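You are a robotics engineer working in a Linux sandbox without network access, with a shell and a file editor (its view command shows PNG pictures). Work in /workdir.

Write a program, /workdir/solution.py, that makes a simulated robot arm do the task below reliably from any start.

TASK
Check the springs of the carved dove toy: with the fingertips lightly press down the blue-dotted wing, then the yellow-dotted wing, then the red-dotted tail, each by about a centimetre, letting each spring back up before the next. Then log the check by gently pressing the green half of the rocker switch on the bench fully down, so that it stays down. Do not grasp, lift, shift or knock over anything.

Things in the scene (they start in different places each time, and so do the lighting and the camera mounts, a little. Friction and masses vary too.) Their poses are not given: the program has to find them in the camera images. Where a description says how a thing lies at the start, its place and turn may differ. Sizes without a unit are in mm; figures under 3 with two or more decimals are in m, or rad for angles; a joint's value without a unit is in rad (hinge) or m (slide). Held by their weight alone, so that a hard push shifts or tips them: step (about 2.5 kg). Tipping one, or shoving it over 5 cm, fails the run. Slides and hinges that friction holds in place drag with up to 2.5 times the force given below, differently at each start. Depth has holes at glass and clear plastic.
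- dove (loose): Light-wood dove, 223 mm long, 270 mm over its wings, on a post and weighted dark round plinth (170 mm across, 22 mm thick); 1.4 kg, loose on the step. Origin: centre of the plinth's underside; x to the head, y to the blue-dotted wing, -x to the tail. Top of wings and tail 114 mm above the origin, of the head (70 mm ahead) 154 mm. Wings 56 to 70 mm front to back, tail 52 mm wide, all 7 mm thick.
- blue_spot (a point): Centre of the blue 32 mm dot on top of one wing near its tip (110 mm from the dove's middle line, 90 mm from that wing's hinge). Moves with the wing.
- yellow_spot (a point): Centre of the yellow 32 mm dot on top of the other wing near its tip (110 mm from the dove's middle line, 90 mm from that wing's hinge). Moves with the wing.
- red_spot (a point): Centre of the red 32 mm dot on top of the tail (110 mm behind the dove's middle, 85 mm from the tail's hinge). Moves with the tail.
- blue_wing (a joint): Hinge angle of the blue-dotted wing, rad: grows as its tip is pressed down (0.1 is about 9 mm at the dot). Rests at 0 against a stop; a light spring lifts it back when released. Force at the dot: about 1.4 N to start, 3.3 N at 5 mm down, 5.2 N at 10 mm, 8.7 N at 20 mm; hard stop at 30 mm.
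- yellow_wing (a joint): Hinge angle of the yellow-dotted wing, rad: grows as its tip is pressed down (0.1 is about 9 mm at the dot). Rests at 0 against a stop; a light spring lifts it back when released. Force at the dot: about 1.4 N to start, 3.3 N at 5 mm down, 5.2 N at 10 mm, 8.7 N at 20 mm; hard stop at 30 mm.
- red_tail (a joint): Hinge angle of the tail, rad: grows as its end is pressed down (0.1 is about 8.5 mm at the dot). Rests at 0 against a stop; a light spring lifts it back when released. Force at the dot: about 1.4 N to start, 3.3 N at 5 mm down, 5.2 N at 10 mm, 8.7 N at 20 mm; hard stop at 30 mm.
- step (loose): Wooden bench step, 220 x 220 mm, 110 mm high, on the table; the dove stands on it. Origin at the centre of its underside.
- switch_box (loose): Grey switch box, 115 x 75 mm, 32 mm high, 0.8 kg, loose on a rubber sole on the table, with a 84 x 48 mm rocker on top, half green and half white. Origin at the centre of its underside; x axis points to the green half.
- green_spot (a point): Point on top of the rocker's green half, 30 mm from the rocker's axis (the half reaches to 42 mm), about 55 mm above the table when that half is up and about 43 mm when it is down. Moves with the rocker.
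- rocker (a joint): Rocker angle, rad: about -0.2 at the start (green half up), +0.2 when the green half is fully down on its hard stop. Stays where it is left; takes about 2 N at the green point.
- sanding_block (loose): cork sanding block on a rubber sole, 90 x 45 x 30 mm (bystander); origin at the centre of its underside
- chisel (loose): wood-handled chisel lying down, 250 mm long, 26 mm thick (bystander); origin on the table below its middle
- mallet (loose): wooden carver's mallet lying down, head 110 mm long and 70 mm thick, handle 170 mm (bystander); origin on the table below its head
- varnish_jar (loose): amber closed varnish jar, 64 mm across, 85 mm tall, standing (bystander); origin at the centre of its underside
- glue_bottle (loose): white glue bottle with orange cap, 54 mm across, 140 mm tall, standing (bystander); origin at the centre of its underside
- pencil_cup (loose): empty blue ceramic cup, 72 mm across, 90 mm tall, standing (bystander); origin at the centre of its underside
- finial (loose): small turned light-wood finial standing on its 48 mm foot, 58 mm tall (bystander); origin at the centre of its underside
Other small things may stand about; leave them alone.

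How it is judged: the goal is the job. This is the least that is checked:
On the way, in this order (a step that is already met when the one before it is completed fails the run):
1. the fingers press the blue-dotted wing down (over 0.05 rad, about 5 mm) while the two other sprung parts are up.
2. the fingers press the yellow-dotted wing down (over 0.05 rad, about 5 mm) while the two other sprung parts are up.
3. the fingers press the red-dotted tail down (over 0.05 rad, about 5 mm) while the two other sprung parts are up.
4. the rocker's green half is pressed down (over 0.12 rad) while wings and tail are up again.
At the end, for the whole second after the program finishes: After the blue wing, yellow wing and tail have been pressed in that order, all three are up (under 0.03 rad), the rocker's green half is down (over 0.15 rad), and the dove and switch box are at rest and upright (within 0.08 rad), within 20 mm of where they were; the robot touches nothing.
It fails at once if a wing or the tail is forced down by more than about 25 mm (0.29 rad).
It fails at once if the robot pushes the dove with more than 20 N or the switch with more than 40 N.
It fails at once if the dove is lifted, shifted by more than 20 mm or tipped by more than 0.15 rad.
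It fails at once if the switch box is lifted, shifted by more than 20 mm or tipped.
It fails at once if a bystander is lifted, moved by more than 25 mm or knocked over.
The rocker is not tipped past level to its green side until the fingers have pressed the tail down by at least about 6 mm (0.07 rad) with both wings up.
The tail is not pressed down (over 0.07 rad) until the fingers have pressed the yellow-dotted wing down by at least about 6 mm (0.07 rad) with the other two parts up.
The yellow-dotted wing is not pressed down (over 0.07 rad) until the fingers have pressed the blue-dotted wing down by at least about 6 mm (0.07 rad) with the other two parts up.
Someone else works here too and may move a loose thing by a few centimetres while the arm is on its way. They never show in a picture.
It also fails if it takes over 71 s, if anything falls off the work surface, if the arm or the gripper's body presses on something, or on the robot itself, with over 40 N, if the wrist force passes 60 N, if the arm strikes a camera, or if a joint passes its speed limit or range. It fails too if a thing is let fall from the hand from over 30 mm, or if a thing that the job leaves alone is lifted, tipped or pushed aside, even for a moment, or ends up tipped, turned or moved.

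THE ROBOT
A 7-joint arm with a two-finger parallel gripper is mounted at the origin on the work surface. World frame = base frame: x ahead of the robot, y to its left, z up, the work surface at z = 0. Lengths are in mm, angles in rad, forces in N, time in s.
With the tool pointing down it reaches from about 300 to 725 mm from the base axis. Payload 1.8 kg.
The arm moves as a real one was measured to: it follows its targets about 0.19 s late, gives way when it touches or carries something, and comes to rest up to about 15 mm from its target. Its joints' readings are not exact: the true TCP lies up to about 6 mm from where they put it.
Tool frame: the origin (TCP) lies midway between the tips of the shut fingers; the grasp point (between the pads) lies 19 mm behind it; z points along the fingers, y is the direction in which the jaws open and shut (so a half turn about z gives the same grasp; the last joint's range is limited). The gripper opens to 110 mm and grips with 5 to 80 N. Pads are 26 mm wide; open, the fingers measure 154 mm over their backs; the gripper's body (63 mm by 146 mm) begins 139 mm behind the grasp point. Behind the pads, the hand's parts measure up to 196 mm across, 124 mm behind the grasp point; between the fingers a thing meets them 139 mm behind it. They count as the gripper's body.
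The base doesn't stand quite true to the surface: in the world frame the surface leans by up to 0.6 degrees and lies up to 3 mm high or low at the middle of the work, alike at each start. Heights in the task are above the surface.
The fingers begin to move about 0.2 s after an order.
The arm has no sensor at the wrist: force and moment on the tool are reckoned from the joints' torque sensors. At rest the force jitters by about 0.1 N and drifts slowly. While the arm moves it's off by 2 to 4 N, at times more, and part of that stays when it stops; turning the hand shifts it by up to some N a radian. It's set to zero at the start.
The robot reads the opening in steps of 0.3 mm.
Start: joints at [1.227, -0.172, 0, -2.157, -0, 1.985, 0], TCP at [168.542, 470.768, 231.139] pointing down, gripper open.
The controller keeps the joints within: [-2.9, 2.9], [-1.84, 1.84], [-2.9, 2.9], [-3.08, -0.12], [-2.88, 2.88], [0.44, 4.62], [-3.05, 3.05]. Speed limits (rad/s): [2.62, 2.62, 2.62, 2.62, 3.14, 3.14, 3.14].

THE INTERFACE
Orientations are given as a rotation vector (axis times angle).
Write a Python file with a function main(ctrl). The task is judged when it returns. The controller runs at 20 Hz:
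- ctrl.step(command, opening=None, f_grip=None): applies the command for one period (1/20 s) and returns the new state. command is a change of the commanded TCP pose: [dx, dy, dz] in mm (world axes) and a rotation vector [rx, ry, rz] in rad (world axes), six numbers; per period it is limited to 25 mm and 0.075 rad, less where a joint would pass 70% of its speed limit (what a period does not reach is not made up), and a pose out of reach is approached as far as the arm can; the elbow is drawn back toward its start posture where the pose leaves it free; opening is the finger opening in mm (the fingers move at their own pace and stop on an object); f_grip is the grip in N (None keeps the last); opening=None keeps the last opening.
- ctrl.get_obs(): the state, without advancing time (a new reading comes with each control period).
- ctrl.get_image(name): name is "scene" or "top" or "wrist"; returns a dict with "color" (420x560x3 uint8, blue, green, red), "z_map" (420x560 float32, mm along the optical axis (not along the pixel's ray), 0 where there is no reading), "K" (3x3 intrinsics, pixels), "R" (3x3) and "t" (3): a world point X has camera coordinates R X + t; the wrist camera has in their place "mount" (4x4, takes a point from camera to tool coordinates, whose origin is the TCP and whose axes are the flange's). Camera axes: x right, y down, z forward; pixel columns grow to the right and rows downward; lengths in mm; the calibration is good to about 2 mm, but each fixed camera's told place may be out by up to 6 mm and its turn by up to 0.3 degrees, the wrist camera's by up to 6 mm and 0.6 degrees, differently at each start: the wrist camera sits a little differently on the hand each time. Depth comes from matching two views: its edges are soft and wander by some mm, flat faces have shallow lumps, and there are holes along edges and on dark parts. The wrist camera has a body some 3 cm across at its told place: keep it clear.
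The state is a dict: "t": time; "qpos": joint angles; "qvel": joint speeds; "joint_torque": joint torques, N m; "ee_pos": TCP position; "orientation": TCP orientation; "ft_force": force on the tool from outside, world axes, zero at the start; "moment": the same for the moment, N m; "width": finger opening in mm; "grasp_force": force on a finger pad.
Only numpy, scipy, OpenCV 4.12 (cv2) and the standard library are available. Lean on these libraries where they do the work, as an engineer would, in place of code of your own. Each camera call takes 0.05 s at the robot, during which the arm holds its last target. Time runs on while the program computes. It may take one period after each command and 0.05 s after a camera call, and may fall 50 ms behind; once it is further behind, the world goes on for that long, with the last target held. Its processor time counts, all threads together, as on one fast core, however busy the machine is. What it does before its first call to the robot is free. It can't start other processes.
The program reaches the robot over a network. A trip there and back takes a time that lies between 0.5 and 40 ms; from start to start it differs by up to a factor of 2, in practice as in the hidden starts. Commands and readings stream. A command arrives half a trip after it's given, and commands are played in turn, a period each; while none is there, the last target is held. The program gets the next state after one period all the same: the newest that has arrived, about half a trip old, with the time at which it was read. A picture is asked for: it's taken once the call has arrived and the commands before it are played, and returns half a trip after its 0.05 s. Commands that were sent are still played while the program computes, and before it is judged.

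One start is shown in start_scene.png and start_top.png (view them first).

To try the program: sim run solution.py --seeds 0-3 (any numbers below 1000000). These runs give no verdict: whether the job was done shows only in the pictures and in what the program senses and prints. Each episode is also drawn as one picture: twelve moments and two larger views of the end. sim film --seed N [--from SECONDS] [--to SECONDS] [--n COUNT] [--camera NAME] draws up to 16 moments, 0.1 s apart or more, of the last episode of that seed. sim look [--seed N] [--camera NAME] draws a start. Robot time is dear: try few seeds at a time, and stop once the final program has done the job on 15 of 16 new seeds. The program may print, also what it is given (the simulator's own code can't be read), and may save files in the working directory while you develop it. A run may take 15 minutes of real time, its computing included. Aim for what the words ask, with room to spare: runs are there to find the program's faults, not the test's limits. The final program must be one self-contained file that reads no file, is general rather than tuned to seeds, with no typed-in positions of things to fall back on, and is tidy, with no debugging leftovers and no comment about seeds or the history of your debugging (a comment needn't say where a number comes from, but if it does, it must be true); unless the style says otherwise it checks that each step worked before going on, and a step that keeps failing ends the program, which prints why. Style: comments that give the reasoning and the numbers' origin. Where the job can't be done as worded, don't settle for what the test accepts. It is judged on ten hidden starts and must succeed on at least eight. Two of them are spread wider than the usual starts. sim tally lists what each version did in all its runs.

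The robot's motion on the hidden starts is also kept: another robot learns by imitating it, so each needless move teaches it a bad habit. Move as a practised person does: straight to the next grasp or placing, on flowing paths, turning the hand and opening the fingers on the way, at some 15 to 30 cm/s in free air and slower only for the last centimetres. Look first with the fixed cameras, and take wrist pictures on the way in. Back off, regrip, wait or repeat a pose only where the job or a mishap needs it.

View /workdir/start_scene.png

View /workdir/start_top.png

```bash
cd /workdir; ls -la; sim --help; sim run --help; sim look --help; sim film --help; python3 -V; nproc
```

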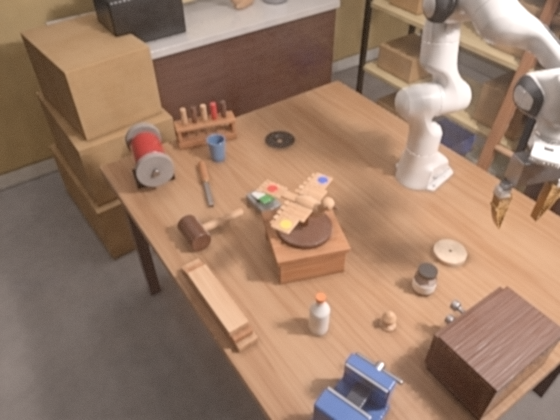

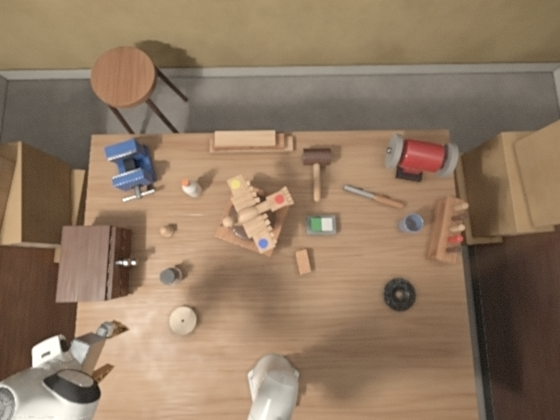

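```text
total 596
drwxr-xr-x  3 agent agent   4096 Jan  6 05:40 .
drwxr-xr-x 23 root  root    4096 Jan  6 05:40 ..
drwxr-xr-x  2 agent agent   4096 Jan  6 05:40 pics
-rw-r--r--  1 agent agent 306803 Jan  1  1970 start_scene.png
-rw-r--r--  1 agent agent 289127 Jan  1  1970 start_top.png
usage: sim [-h] {run,look,film,tally} ...

positional arguments:
  {run,look,film,tally}

options:
  -h, --help            show this help message and exit
usage: sim run [-h] [--seeds SEEDS] [--film] program

positional arguments:
  program

options:
  -h, --help     show this help message and exit
  --seeds SEEDS
  --film
usage: sim look [-h] [--seed SEED] [--camera CAMERA]

options:
  -h, --help       show this help message and exit
  --seed SEED
  --camera CAMERA
usage: sim film [-h] [--seed SEED] [--from START] [--to STOP] [--n N]
                [--camera CAMERA]

options:
  -h, --help       show this help message and exit
  --seed SEED
  --from START
  --to STOP
  --n N
  --camera CAMERA
Python 3.13.15
4
```

```bash
cd /workdir; mkdir -p dev data; cat > dev/cap.py <<'E'
import pickle, time, numpy as np, os
def main(ctrl):
    o=ctrl.get_obs()
    d={n:ctrl.get_image(n) for n in ("scene","top","wrist")}
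    d['obs']=o
    k=len(os.listdir('/workdir/data'))
    pickle.dump(d,open('/workdir/data/cap_%d.pkl'%time.time_ns(),'wb'))
    print(o); print({k:{a:b for a,b in v.items() if a in('K','R','t','mount')} for k,v in d.items() if k!='obs'})
E
time sim run dev/cap.py --seeds 0-1; ls data pics
```

```text
seed 0: ran (1.55 s)
  peaks (forces smoothed over 0.04 s; joint_speed as a share of its limit): {'wrist_N': 0.06, 'joint_speed': 0.0}
  printed:
    {'t': 0.0, 'qpos': array([ 1.22696428e+00, -1.72944997e-01, -1.05687465e-03, -2.15616366e+00,
           -9.29305893e-08,  1.98555186e+00,  1.69943537e-05]), 'qvel': array([-6.34554229e-04, -6.06874809e-04, -8.01896996e-04, -7.74151559e-04,
            1.39363164e-04,  1.08817163e-03,  7.33693841e-05]), 'joint_torque': array([  0.22065302, -26.5408614 ,   0.18341749,  24.91447991,
             0.75306466,   2.57443071,  -0.03634681]), 'ee_pos': array([169.21549818, 471.1056986 , 232.05312645]), 'orientation': array([-2.56845385, -1.80645389, -0.002832  ]), 'ft_force': array([0., 0., 0.]), 'moment': array([-0.00156379, -0.00101152, -0.00235219]), 'grasp_force': 0.0, 'width': 110.376}
    {'scene': {'K': array([[485.53815488,   0.        , 282.48454031],
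           [  0.        , 485.53815488, 200.89584402],
           [  0.        ,   0.        ,   1.        ]]), 'R': array([[-0.82862956,  0.55978835,  0.00317156],
           [ 0.38007243,  0.56674568, -0.73098856],
           [-0.41099635, -0.60451331, -0.68238234]]), 't': array([ 492.73168588,  -99.1422287 , 1838.63442448])}, 'top': {'K': array([[320.95319265,   0.        , 284.42437477],
           [  0.        , 320.95319265, 207.92594394],
           [  0.        ,   0.        ,   1.        ]]), 'R': array([[-0.00732618, -0.99996247,  0.00462424],
           [-0.98676964,  0.00648038, -0.16199901],
           [ 0.16196297, -0.00574989, -0.98678008]]), 't': array([ -42.61939692,  610.40589345, 1194.30267531])}, 'wrist': {'K': array([[363.31646132,   0.        , 280.44650146],
           [  0.        , 363.31646132, 209.9494796 ],
           [  0.        ,   0.        ,   1.        ]]), 'mount': array([[ 1.23755058e-03, -9.79050439e-01, -2.03614113e-01,
             6.76997638e+01],
           [ 9.99999232e-01,  1.19743459e-03,  3.20217367e-04,
            -7.89248278e+00],
           [-6.96943718e-05, -2.03614353e-01,  9.79051168e-01,
            -2.21259235e+02],
           [ 0.00000000e+00,  0.00000000e+00,  0.00000000e+00,
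             1.00000000e+00]])}}
seed 1: ran (1.54 s)
  peaks (forces smoothed over 0.04 s; joint_speed as a share of its limit): {'wrist_N': 0.06, 'joint_speed': 0.0}
  printed:
    {'t': 0.0, 'qpos': array([ 1.22697514e+00, -1.72935047e-01, -1.07201616e-03, -2.15617447e+00,
            2.97413180e-06,  1.98558058e+00, -4.46595260e-06]), 'qvel': array([-5.19601570e-04, -3.14936214e-04,  6.97883703e-04, -9.40972654e-05,
            2.38039301e-04,  4.91477581e-04,  2.98582596e-04]), 'joint_torque': array([  0.2258525 , -26.50217235,   0.20201673,  24.96053491,
             0.78752838,   2.58929002,  -0.03695257]), 'ee_pos': array([169.21782725, 471.10951953, 232.04557579]), 'orientation': array([-2.56843191, -1.80646948, -0.00283736]), 'ft_force': array([0., 0., 0.]), 'moment': array([ 0.00232116, -0.00531071,  0.00157123]), 'grasp_force': 0.0, 'width': 110.376}
    {'scene': {'K': array([[485.53815488,   0.        , 282.48454031],
           [  0.        , 485.53815488, 200.89584402],
           [  0.        ,   0.        ,   1.        ]]), 'R': array([[-8.19789223e-01,  5.72665057e-01,  6.02363724e-04],
           [ 3.88908705e-01,  5.57507323e-01, -7.33440934e-01],
           [-4.20351817e-01, -6.01032709e-01, -6.79752921e-01]]), 't': array([ 488.42390038, -115.86558007, 1805.93569232])}, 'top': {'K': array([[320.95319265,   0.        , 284.42437477],
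           [  0.        , 320.95319265, 207.92594394],
           [  0.        ,   0.        ,   1.        ]]), 'R': array([[-0.01990408, -0.99980099, -0.00134754],
           [-0.98514956,  0.01984226, -0.17054804],
           [ 0.17054084, -0.00206708, -0.98534844]]), 't': array([ -19.53597653,  607.23015399, 1212.78805556])}, 'wrist': {'K': array([[363.31646132,   0.        , 280.44650146],
           [  0.        , 363.31646132, 209.9494796 ],
           [  0.        ,   0.        ,   1.        ]]), 'mount': array([[ 1.23755058e-03, -9.79050439e-01, -2.03614113e-01,
             6.76997937e+01],
           [ 9.99999232e-01,  1.19743459e-03,  3.20217367e-04,
            -7.89288504e+00],
           [-6.96943718e-05, -2.03614353e-01,  9.79051168e-01,
            -2.21259488e+02],
           [ 0.00000000e+00,  0.00000000e+00,  0.00000000e+00,
             1.00000000e+00]])}}
2 run
data:
cap_1799214056556805026.pkl
cap_1799214056897522091.pkl

pics:

real	0m6.476s
user	0m0.043s
sys	0m0.004s
```

```bash
cd /workdir; rm data/*; sed -i '/print(o)/d' dev/cap.py; for s in $(seq 0 15); do sim run dev/cap.py --seeds $s >/dev/null; mv data/cap_* data/s$s.pkl; done; ls data pics
cat > dev/mont.py <<'E'
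import pickle,cv2,numpy as np
for cam,(x0,y0,x1,y1) in (('top',(130,110,430,335)),('scene',(130,110,430,335))):
    ims=[]
    for s in range(16):
        d=pickle.load(open(f'data/s{s}.pkl','rb'))
        im=cv2.resize(d[cam]['color'][y0:y1,x0:x1],None,fx=1.6,fy=1.6,interpolation=cv2.INTER_CUBIC)
        cv2.putText(im,str(s),(5,20),0,0.7,(255,255,255),2)
        ims.append(im)
    cv2.imwrite(f'pics/m_{cam}.png',np.vstack([np.hstack(ims[i*4:i*4+4]) for i in range(4)]))
E
python3 dev/mont.py
```

View /workdir/pics/m_top.png

View /workdir/pics/m_scene.png

```text
data:
s0.pkl
s1.pkl
s10.pkl
s11.pkl
s12.pkl
s13.pkl
s14.pkl
s15.pkl
s2.pkl
s3.pkl
s4.pkl
s5.pkl
s6.pkl
s7.pkl
s8.pkl
s9.pkl

pics:
```

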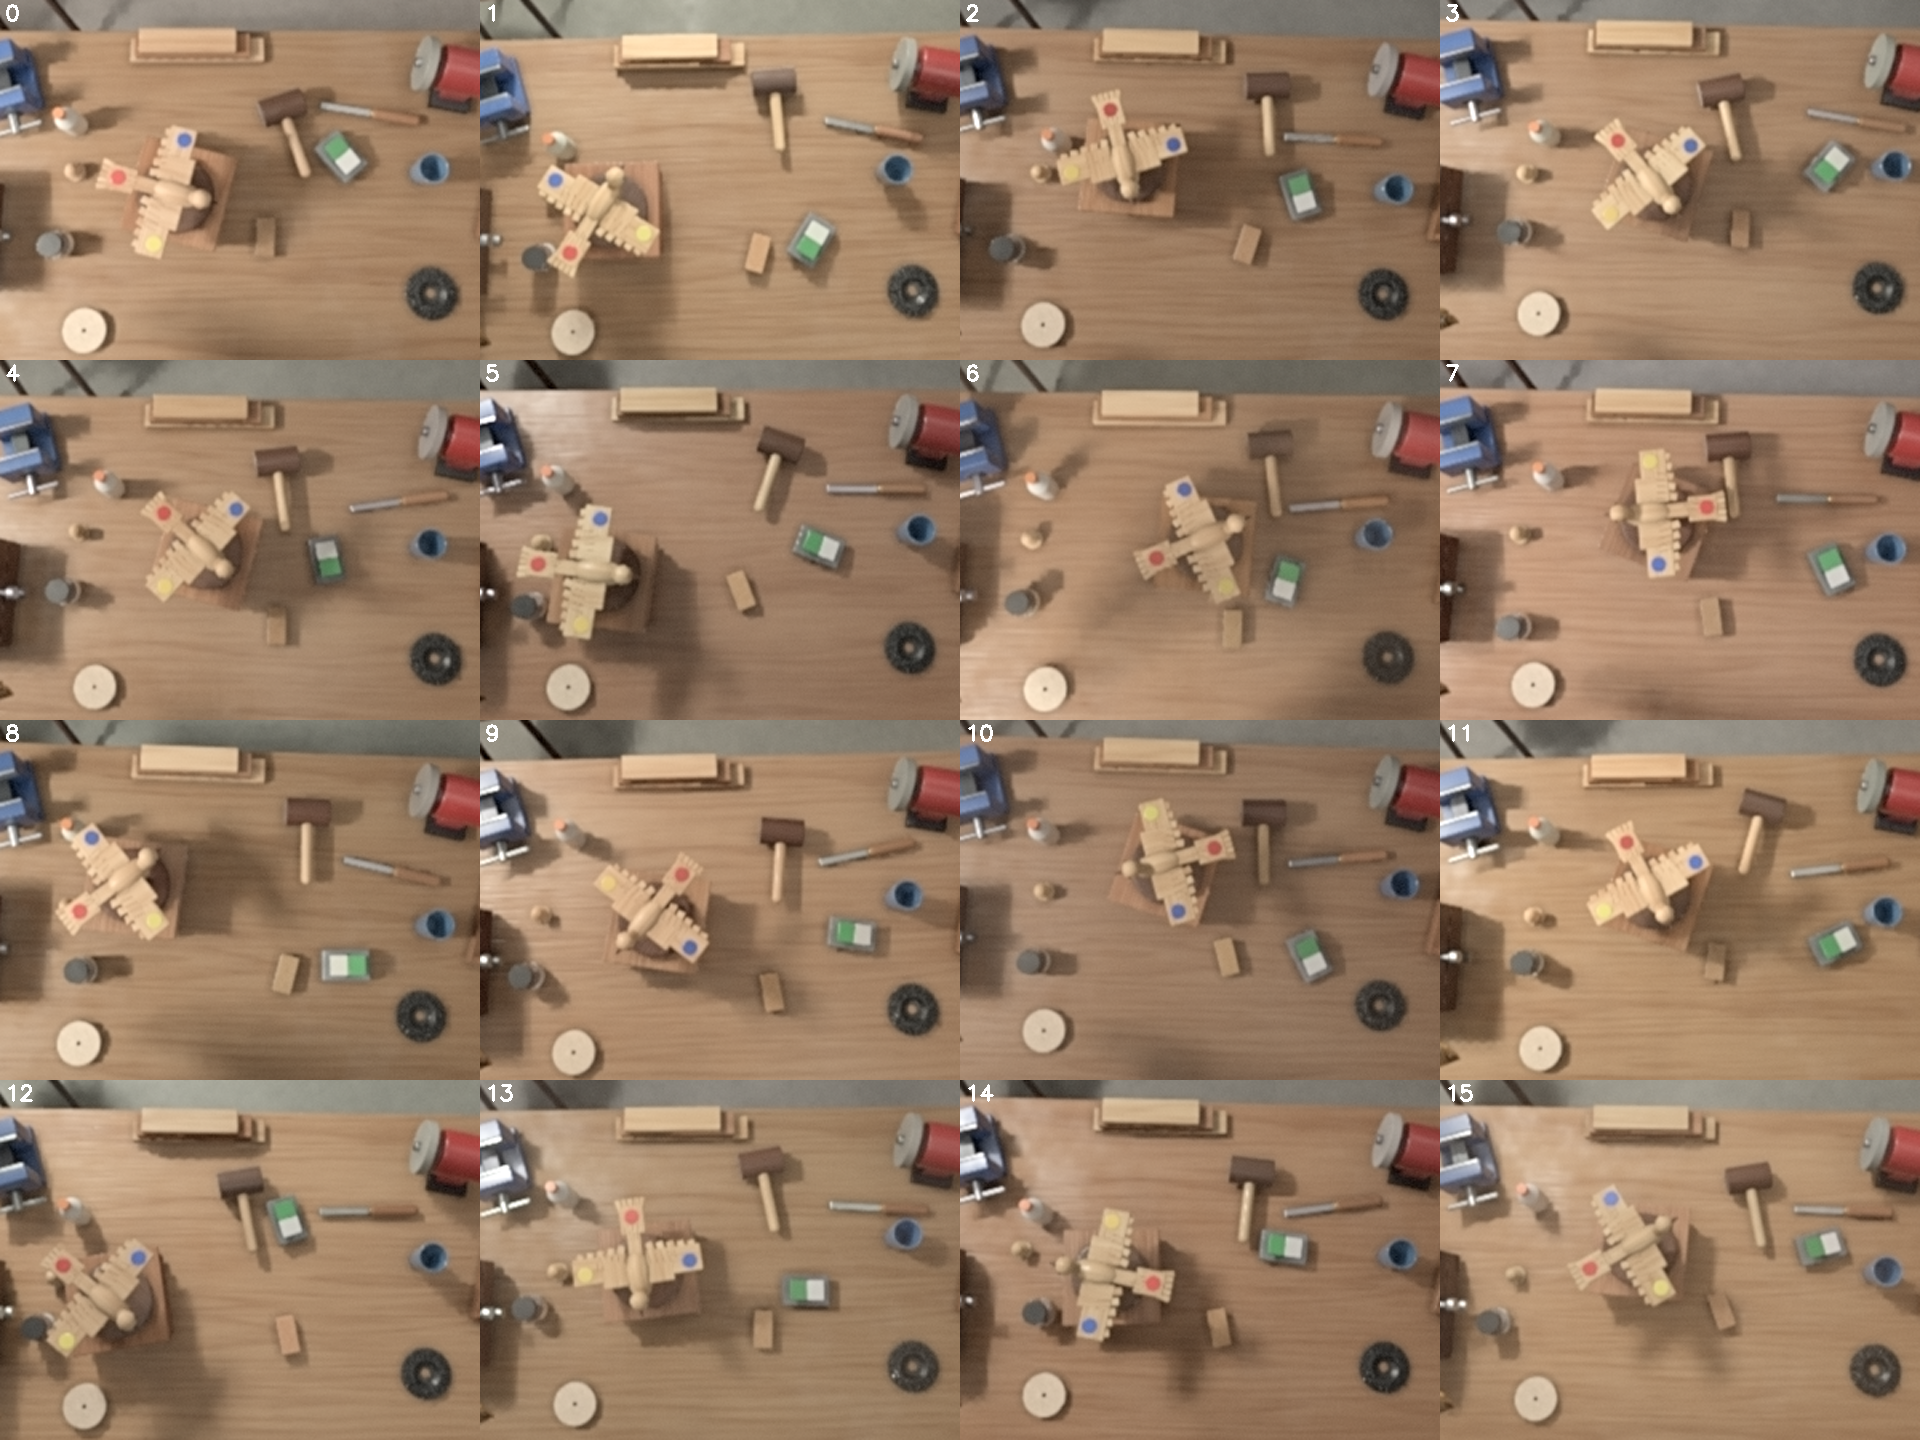

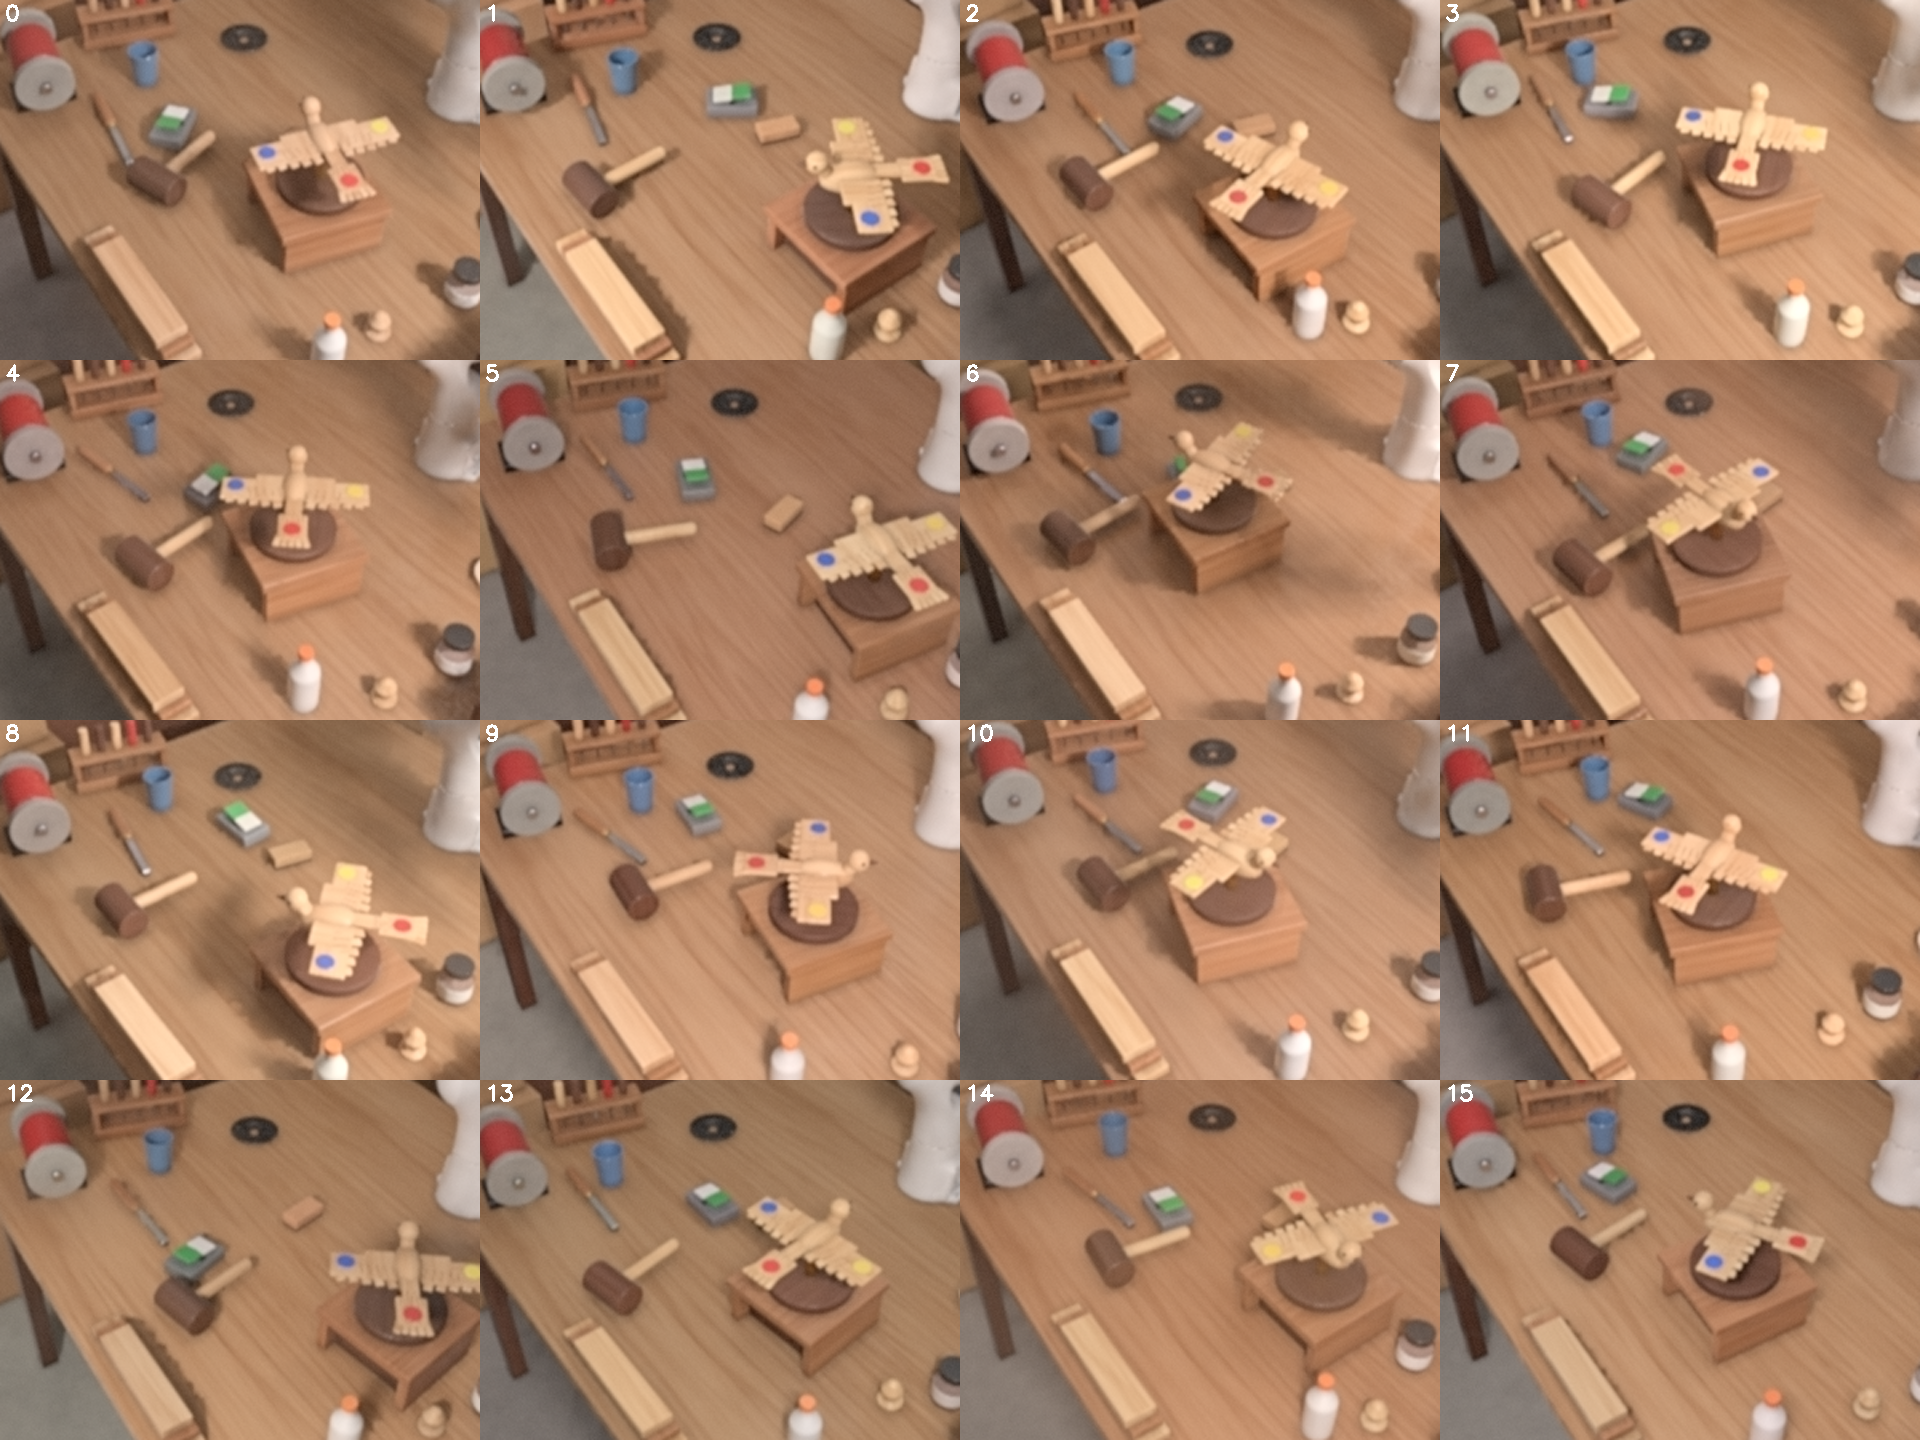

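```bash
cd /workdir; cat > dev/a1.py <<'E'
import pickle,cv2,numpy as np
np.set_printoptions(precision=1,suppress=True,linewidth=200)
def cloud(im):
    z=im['z_map'];v,u=np.mgrid[:420,:560];K=im['K']
    P=np.dstack([(u-K[0,2])/K[0,0]*z,(v-K[1,2])/K[1,1]*z,z])
    return (P-im['t'])@im['R']
for s in range(16):
    d=pickle.load(open(f'data/s{s}.pkl','rb'))
    for cam in('top','scene'):
        im=d[cam];W=cloud(im);hsv=cv2.cvtColor(im['color'],cv2.COLOR_BGR2HSV);H,S,V=[hsv[...,i].astype(int) for i in range(3)]
        out=[]
        for n,m,z in(('b',(H>105)&(H<130)&(S>70),224),('r',((H<5)|(H>170))&(S>110),224),('y',(H>21)&(H<35)&(S>100),224),('g',(H>50)&(H<85)&(S>60),52)):
            m=m&(abs(W[...,2]-z)<25)&(im['z_map']>0)&(W[...,0]>200)&(W[...,0]<900)&(abs(W[...,1])<500)
            k,l,st,c=cv2.connectedComponentsWithStats(m.astype(np.uint8))
            for i in range(1,k):
                if st[i,4]>8: out.append(f"{n}{st[i,4]} {W[l==i].mean(0)} {np.median(hsv[l==i],0).astype(int)}")
        print(s,cam,' | '.join(out))
d=pickle.load(open('data/s0.pkl','rb'))
print([-d[c]['R'].T@d[c]['t'] for c in('top','scene')])
W=cloud(d['top']);
h=cv2.applyColorMap(np.clip(W[...,2]+20,0,255).astype(np.uint8),cv2.COLORMAP_TURBO);h[d['top']['z_map']==0]=0
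w=d['wrist'];z=cv2.applyColorMap(np.clip(w['z_map']/2.5,0,255).astype(np.uint8),cv2.COLORMAP_TURBO)
cv2.imwrite('pics/a.png',cv2.resize(np.vstack([np.hstack([d['top']['color'],h]),np.hstack([w['color'],z])]),None,fx=1.5,fy=1.5))
E
python3 dev/a1.py
```

View /workdir/pics/a.png

```text
0 top b27 [617.6  86.4 231.3] [114  95 183] | r32 [540.3 219.9 231. ] [  3 131 234] | y16 [405.6 144.9 230.6] [ 25 102 251] | g87 [ 630.3 -262.2   59.9] [ 61  73 167]
0 scene b25 [606.7  86.9 231.9] [119  86 183] | r40 [528.9 221.8 231. ] [  3 149 232] | y31 [395.1 146.5 233.5] [ 22 115 249] | g71 [ 619.7 -258.7   55.6] [ 57  76 153]
1 top b25 [535.9 333.1 224.6] [113  94 185] | r28 [384.5 297.1 225.2] [  3 140 217] | y10 [420.1 146.1 226.6] [ 26 101 239] | g116 [ 381.3 -222.8   48.8] [ 61  77 174]
1 scene b44 [540.6 324.8 219.2] [115 106 186] | r33 [394.6 293.3 224.8] [  3 162 213] | y37 [430.7 142.6 225.9] [ 23 121 238] | g79 [ 395.7 -222.2   46.5] [ 60  87 160]
2 top b21 [609.3  31.4 229.4] [116  94 142] | r17 [682.7 168.7 230.3] [  4 142 179] | y24 [545.8 241.8 229.3] [ 22 111 220] | g64 [ 547.8 -272.3   56. ] [ 61  68 143]
2 scene b14 [602.2  38.9 221.2] [120  78 170] | r27 [676.  175.  222.2] [  3 145 222] | g78 [ 542.6 -258.8   45.3] [ 57  79 147]
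3 top b21 [587.7 -26.2 228.4] [114  88 159] | r22 [595.8 129.3 227.1] [  3 141 205] | g101 [ 559.2 -359.5   55.9] [ 62  79 160]
3 scene b11 [590.7 -20.6 229.4] [117  84 174] | r24 [600.7 135.9 231. ] [  3 160 232] | y9 [443.2 142.8 227.1] [ 22 126 255] | g75 [ 568.6 -348.    55.5] [ 59  91 172]
4 top b21 [597.9  -2.5 221.6] [114  87 155] | r26 [588.3 152.9 221. ] [  3 145 198] | y26 [432.5 142.4 222.3] [ 22 107 231] | g112 [ 490.3 -226.1   48.5] [ 61  74 125]
4 scene b13 [598.6  -2.4 230.4] [118  82 167] | r30 [587.8 152.2 229.1] [  4 160 217] | g30 [ 495.1 -230.9   53.9] [ 53  88 134]
5 top b26 [571.2 227.  222.6] [114  91 168] | r24 [479.5 352.  222.6] [  3 134 196] | y40 [354.5 259.6 221.3] [ 22 106 214] | g97 [ 533.9 -251.7   49.4] [ 63  81 144]
5 scene b40 [574.9 224.8 231.3] [116 103 168] | r47 [479.4 347.7 227.4] [  3 150 208] | g78 [ 540.6 -251.8   55.5] [ 60  76 140]
6 top b14 [643.4   2.5 230.9] [117  81 149] | r18 [498.   58.1 228.1] [  4 138 172] | y36 [442.8 -87.5 230.6] [ 22 106 188] | g90 [ 480.4 -243.6   59.8] [ 56  70 137]
6 scene b16 [652.9   4.6 229.1] [121  80 161] | r16 [505.8  58.9 226.3] [  4 155 191]
7 top b30 [474.7  33.4 230.1] [114  97 179] | r32 [596.7 -61.8 232.5] [  3 142 204] | y33 [692.4  57.9 233.1] [ 23 105 231] | g102 [ 512.6 -363.2   59.7] [ 63  77 163]
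7 scene b17 [472.1  40.7 229. ] [120  79 177] | r21 [594.6 -55.1 229.9] [  3 155 218] | y13 [691.1  64.8 229.9] [ 22 128 242] | g72 [ 507.7 -352.4   53.9] [ 57  77 153]
8 top b21 [654.8 279.4 229.3] [115  87 169] | r28 [499.2 295.1 225.9] [  3 132 220] | y21 [484.4 140.3 227.3] [ 25 103 233] | g115 [ 399.4 -325.1   53.8] [ 62  76 173]
8 scene b28 [660.1 283.5 229.5] [119  83 206] | r29 [505.3 297.1 227.1] [  4 148 237] | y47 [488.3 141.6 226. ] [ 23 110 255] | g70 [ 411.4 -317.8   56. ] [ 57  79 189]
9 top b20 [442.1  44.4 226.3] [115  90 148] | r17 [596.8  60.4 226.4] [  4 135 193] | g105 [ 474.3 -323.    54.7] [ 60  78 150]
9 scene b11 [431.4  45.  221.5] [121  76 161] | r25 [584.2  58.9 219.9] [  3 150 206] | g61 [ 469.  -319.3   44.8] [ 58  77 158]
10 top b22 [488.   11.7 227.9] [115  85 146] | r17 [624.7 -60.7 230.9] [  3 141 172] | y26 [697.8  76.2 229.3] [ 26 104 212] | g77 [ 416.8 -297.2   57.3] [ 59  71 130]
10 scene b10 [488.2  17.2 223.9] [121  75 183] | r12 [627.6 -52.2 228.2] [  4 150 216] | y53 [698.4  82.8 225.4] [ 23 114 254] | g36 [ 417.2 -290.4   47.7] [ 52  75 156]
11 top b27 [608.1 -42.2 229.6] [114  96 181] | r17 [653.2 105.7 228.5] [  4 139 202] | y17 [504.6 151.6 228. ] [ 26 102 244] | g109 [ 430.8 -366.5   56.2] [ 62  81 151]
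11 scene b20 [611.3 -46.7 226.2] [119  89 184] | r31 [656.4 100.  223.6] [  3 157 212] | y39 [505.5 144.6 222.1] [ 23 118 255] | g56 [ 439.2 -369.8   49.9] [ 59  79 146]
12 top b31 [534.8 186.9 225.5] [114  96 162] | r30 [518.1 342.4 222.5] [  3 138 183] | y36 [362.6 325.8 223.1] [ 25 106 215] | g98 [ 675.5 -135.8   53.9] [ 63  79 155]
12 scene b34 [532.8 181.8 219.6] [117 101 156] | r47 [517.4 337.9 220.7] [  3 150 189] | y48 [361.9 320.4 218.8] [ 23 120 215] | g109 [ 677.2 -135.2   50.1] [ 61  89 142]
13 top b21 [529.8  48.3 231.7] [114  90 165] | r21 [623.9 171.9 232. ] [  4 123 216] | y11 [501.5 266.2 229.8] [ 23 101 228] | g71 [ 471.3 -202.    59.3] [ 59  69 150]
13 scene b16 [525.8  49.4 230.4] [115  96 160] | r35 [621.3 173.5 231.7] [  3 152 214] | y23 [496.7 266.7 228.5] [ 22 123 234] | g69 [ 470.5 -198.9   55.3] [ 61  84 138]
14 top b31 [372.1 197.7 228.8] [113  98 169] | r32 [462.   70.9 230.1] [  3 138 202] | y21 [589.7 159.9 227. ] [ 22 105 226] | g101 [ 566.5 -211.    55.4] [ 62  78 152]
14 scene b15 [378.5 198.9 224.6] [119  78 176] | r15 [463.6  69.4 220.5] [  4 159 221] | g55 [ 575.9 -204.8   50.5] [ 53  87 159]
15 top b12 [648.  144.9 231.1] [115  75 197] | r17 [496.5 183.6 231.8] [  4 130 205] | y13 [458.2  33.6 231.1] [ 25 102 224] | g84 [ 572.5 -331.2   59.6] [ 57  71 146]
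15 scene b46 [644.9 145.8 221.9] [115 113 185] | r38 [494.5 184.6 221.3] [  3 162 198] | y40 [455.3  32.8 219.7] [ 23 118 225] | g65 [ 572.6 -327.8   45.8] [ 61  84 133]
[array([ 408.6,  -39.7, 1277.6]), array([1201.6,  891.8, 1180.6])]
```

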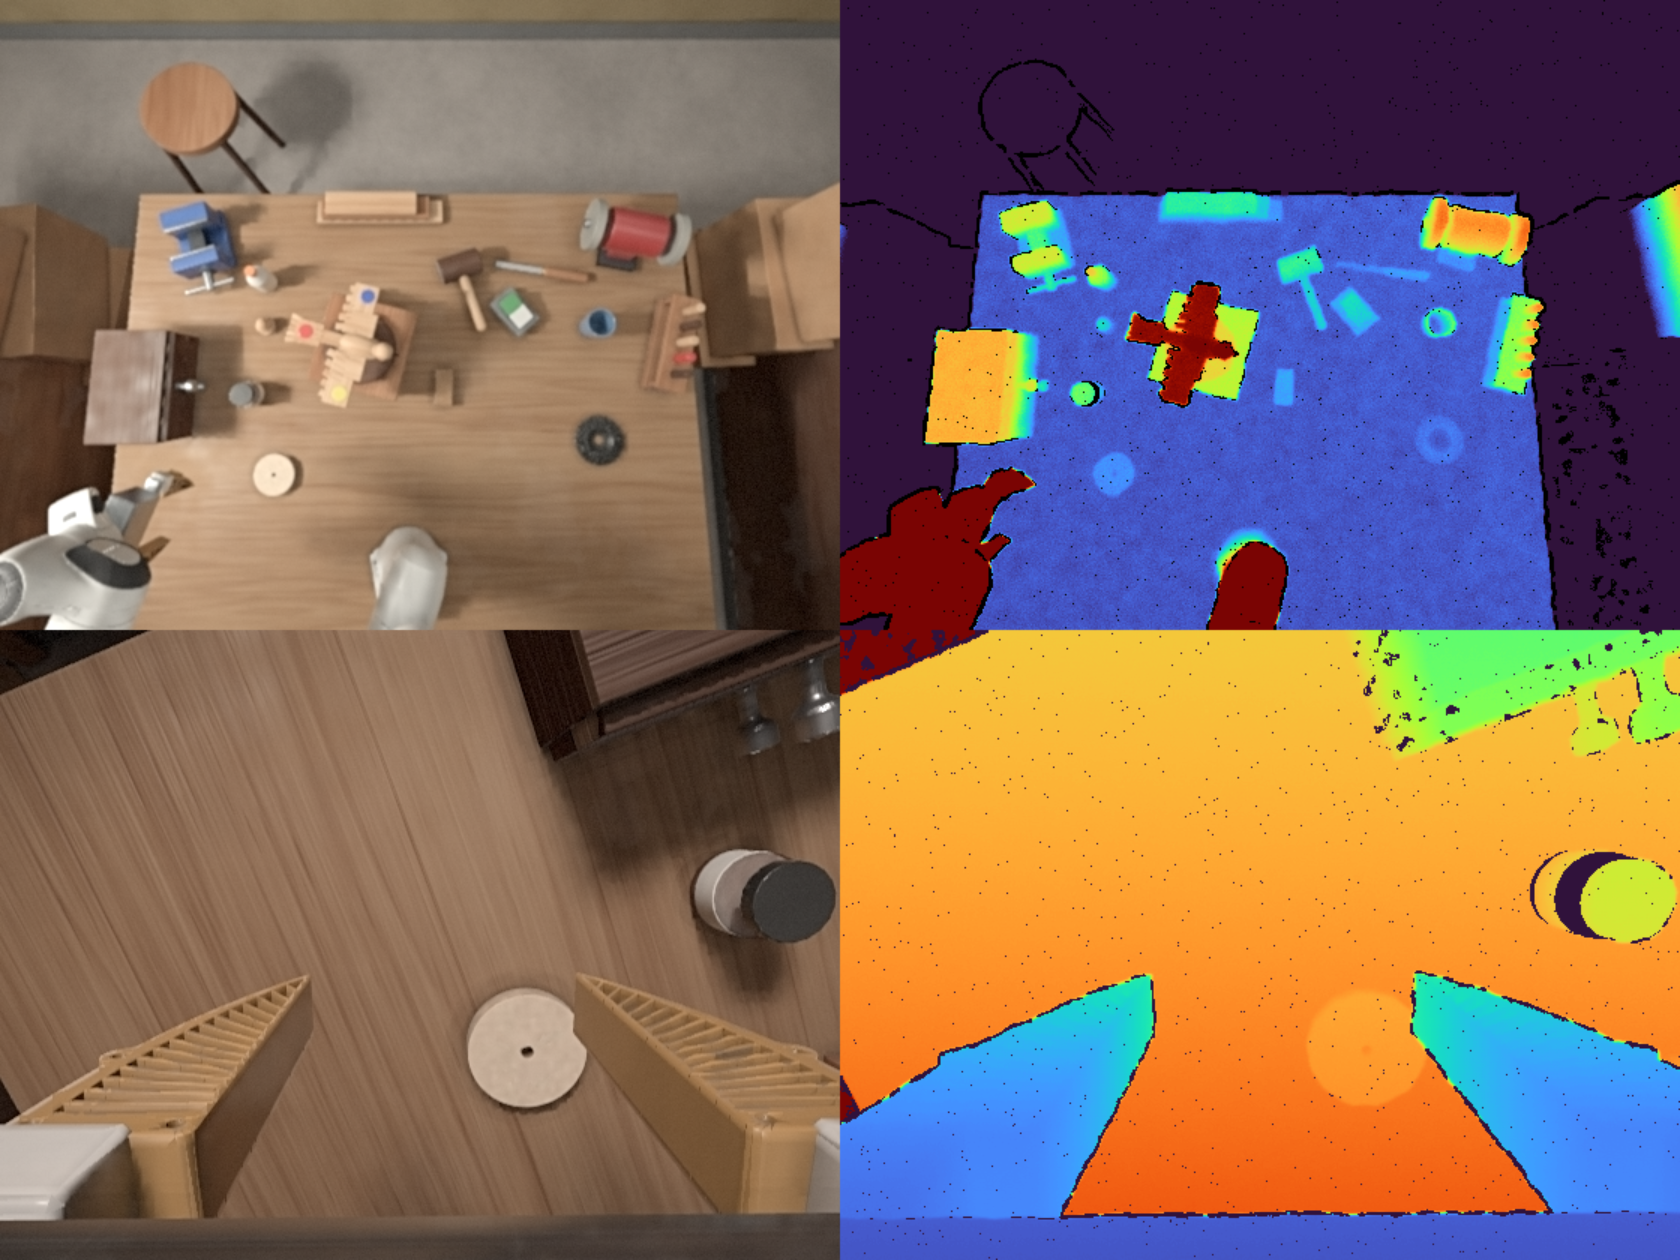

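```bash
cd /workdir; cat > dev/probe.py <<'E'
import pickle, time, numpy as np, cv2
from scipy.spatial.transform import Rotation as Rot
def cloud(im):
    z=im['z_map'];v,u=np.mgrid[:420,:560];K=im['K']
    P=np.dstack([(u-K[0,2])/K[0,0]*z,(v-K[1,2])/K[1,1]*z,z])
    return (P-im['t'])@im['R']
def main(ctrl):
    o=ctrl.get_obs(); im=ctrl.get_image('top')
    W=cloud(im);hsv=cv2.cvtColor(im['color'],cv2.COLOR_BGR2HSV);H,S,V=[hsv[...,i].astype(int) for i in range(3)]
    P={}
    for n,m,z in(('b',(H>105)&(H<130)&(S>70),224),('r',((H<5)|(H>170))&(S>110),224),('g',(H>50)&(H<85)&(S>60),52)):
        m=m&(abs(W[...,2]-z)<25)&(im['z_map']>0)&(W[...,0]>200)&(W[...,0]<900)&(abs(W[...,1])<450)
        P[n]=np.median(W[m],0)
    d=P['b']-P['r']; P['y']=P['r']+np.array([d[1],-d[0],0])
    print(P)
    log=[];imgs=[];st={'cmd':o['ee_pos'].copy(),'o':o}
    def step(d,r=0):
        st['cmd']=st['cmd']+d
        st['o']=ctrl.step([*d,0,0,r],opening=0,f_grip=20); log.append((st['cmd'].copy(),st['o']))
    def pic():
        a=ctrl.get_obs();i=ctrl.get_image('wrist');b=ctrl.get_obs();imgs.append((len(log),a,i,b))
    def move(p,T,r=0,every=0):
        n=int(T*20);p0=st['cmd'].copy();s0=0
        for k in range(1,n+1):
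            u=k/n;s=u**3*(10-15*u+6*u*u);step((p-p0)*(s-s0),r*(s-s0));s0=s
            if every and k%every==0:pic()
    def hold(n):
        for _ in range(n):step(np.zeros(3))
    up=np.array([0,0,1.])
    move(st['cmd']+80*up,0.8)
    for j,n in enumerate('byrg'):
        if n=='g':
            move(np.r_[P[n][:2],st['cmd'][2]],2.5,every=8); 
        move(P[n]+70*up,2.5 if j==0 else 1.6,r=-1.0 if j==0 else 0,every=5);hold(8);pic()
        off=st['cmd']-st['o']['ee_pos'];print(n,'off',off)
        move(P[n]+15*up+off,0.8,every=4);hold(6);pic()
        for k in range(60):
            step(-0.75*up)
            if k%5==4:pic()
            if st['o']['ee_pos'][2]<P[n][2]-(13 if n!='g' else 17):break
        hold(8);pic()
        move(st['cmd']+85*up,1.0,every=5)
    pickle.dump((P,log,imgs,im),open('/workdir/data/probe.pkl','wb'))
E
sim run dev/probe.py --seeds 0; ls pics
```

```text
seed 0: stopped at 44.50 s: the program stopped with an error, or used up its computing time (44.5 s)
  peaks (forces smoothed over 0.04 s; joint_speed as a share of its limit): {'wrist_N': 10.35, 'joint_speed': 0.23}
  printed:
    Traceback (most recent call last):
      File "/workdir/dev/probe.py", line 43, in main
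        pickle.dump((P,log,imgs,im),open('/workdir/data/probe.pkl','wb'))
        ~~~~~~~~~~~^^^^^^^^^^^^^^^^^^^^^^^^^^^^^^^^^^^^^^^^^^^^^^^^^^^^^^
    OSError: [Errno 27] File too large
    {'b': array([617.56053177,  86.54918993, 231.66619685]), 'r': array([540.33610261, 219.92892588, 230.99957113]), 'g': array([ 630.51288065, -261.54752771,   59.40602191]), 'y': array([406.95636667, 142.70449672, 230.99957113])}
    b off [-2.65173539  2.89004356  1.46353842]
    y off [-5.20457349  2.95535395 -0.60621202]
    r off [-2.07257341 -1.02448315  1.79757411]
    g off [ 0.60944504 -3.70728183 -2.88491167]
seed 0 drawn, picture: /workdir/pics/film_19_0.png
1 run
a.png
film_19_0.png
m_scene.png
m_top.png
```

View /workdir/pics/film_19_0.png

```bash
cd /workdir; ls -la data/probe.pkl; python3 - <<'E'
import pickle,io
class U(pickle._Unpickler): pass
u=U(open('data/probe.pkl','rb'))
try: u.load()
except Exception as e: print(repr(e))
ms=u.metastack+[u.stack]
print([ (len(s),[type(x).__name__ for x in s[:4]]) for s in ms])
P,log=ms[1][0],ms[1][1]
imgs=[x for s in ms[2:] for x in s if isinstance(x,tuple) and len(x)==4]
print(len(log),len(imgs),type(ms[0]))
pickle.dump((P,log,imgs),open('/tmp/probe.pkl','wb'))
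E
```

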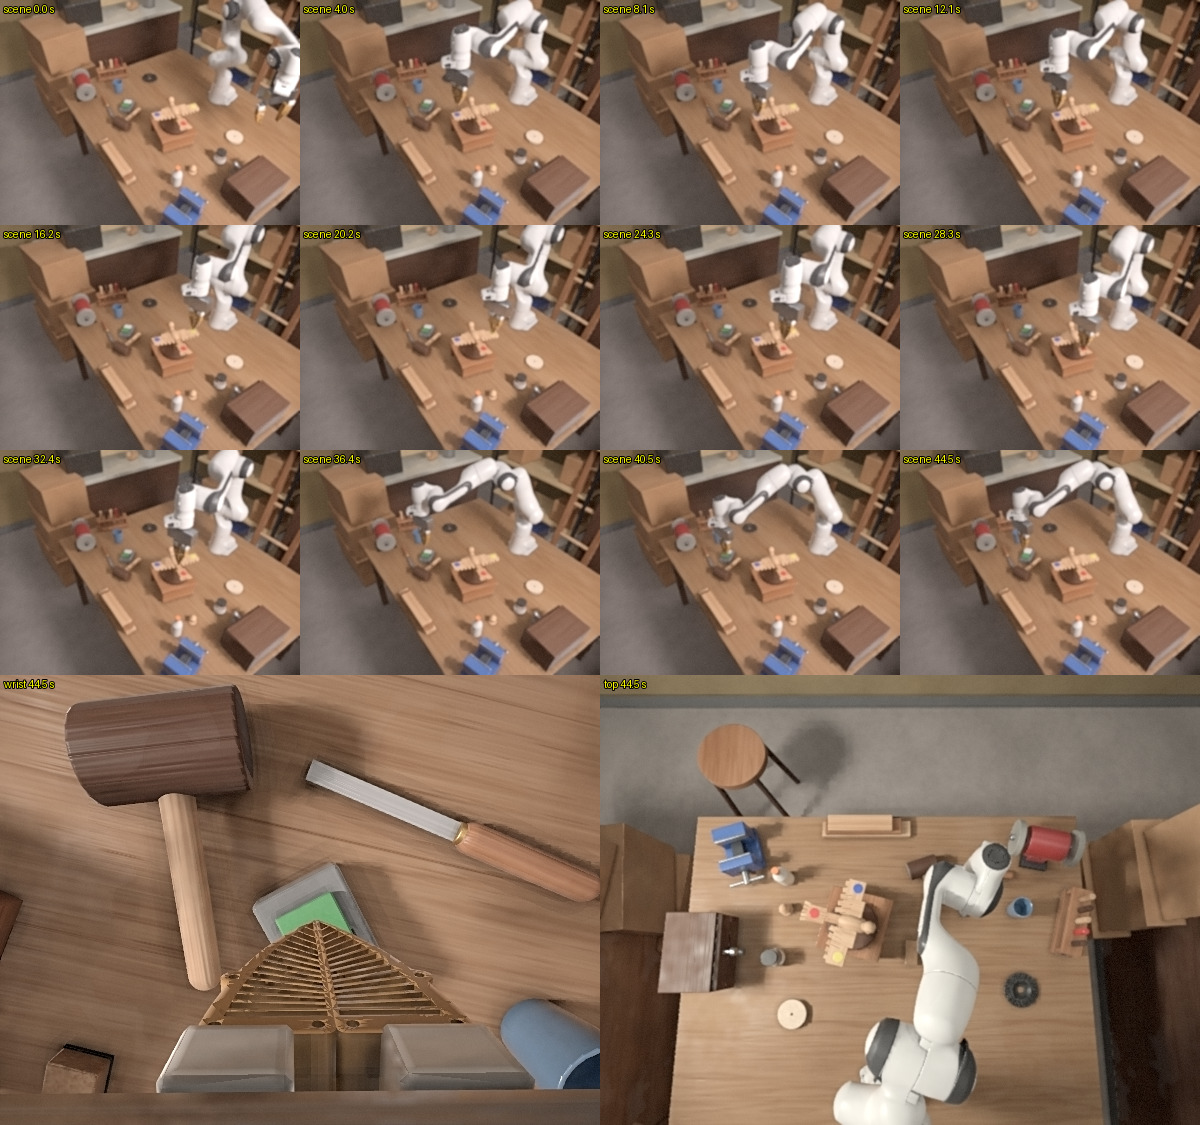

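```text
-rw-r--r-- 1 agent agent 67108864 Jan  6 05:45 data/probe.pkl
EOFError()
[(0, []), (3, ['dict', 'list', 'list']), (40, ['tuple', 'tuple', 'tuple', 'tuple']), (3, ['int', 'dict', 'dict']), (4, ['str', 'ndarray', 'str', 'ndarray']), (5, ['int', 'tuple', 'Float32DType', 'bool'])]
680 40 <class 'list'>
```

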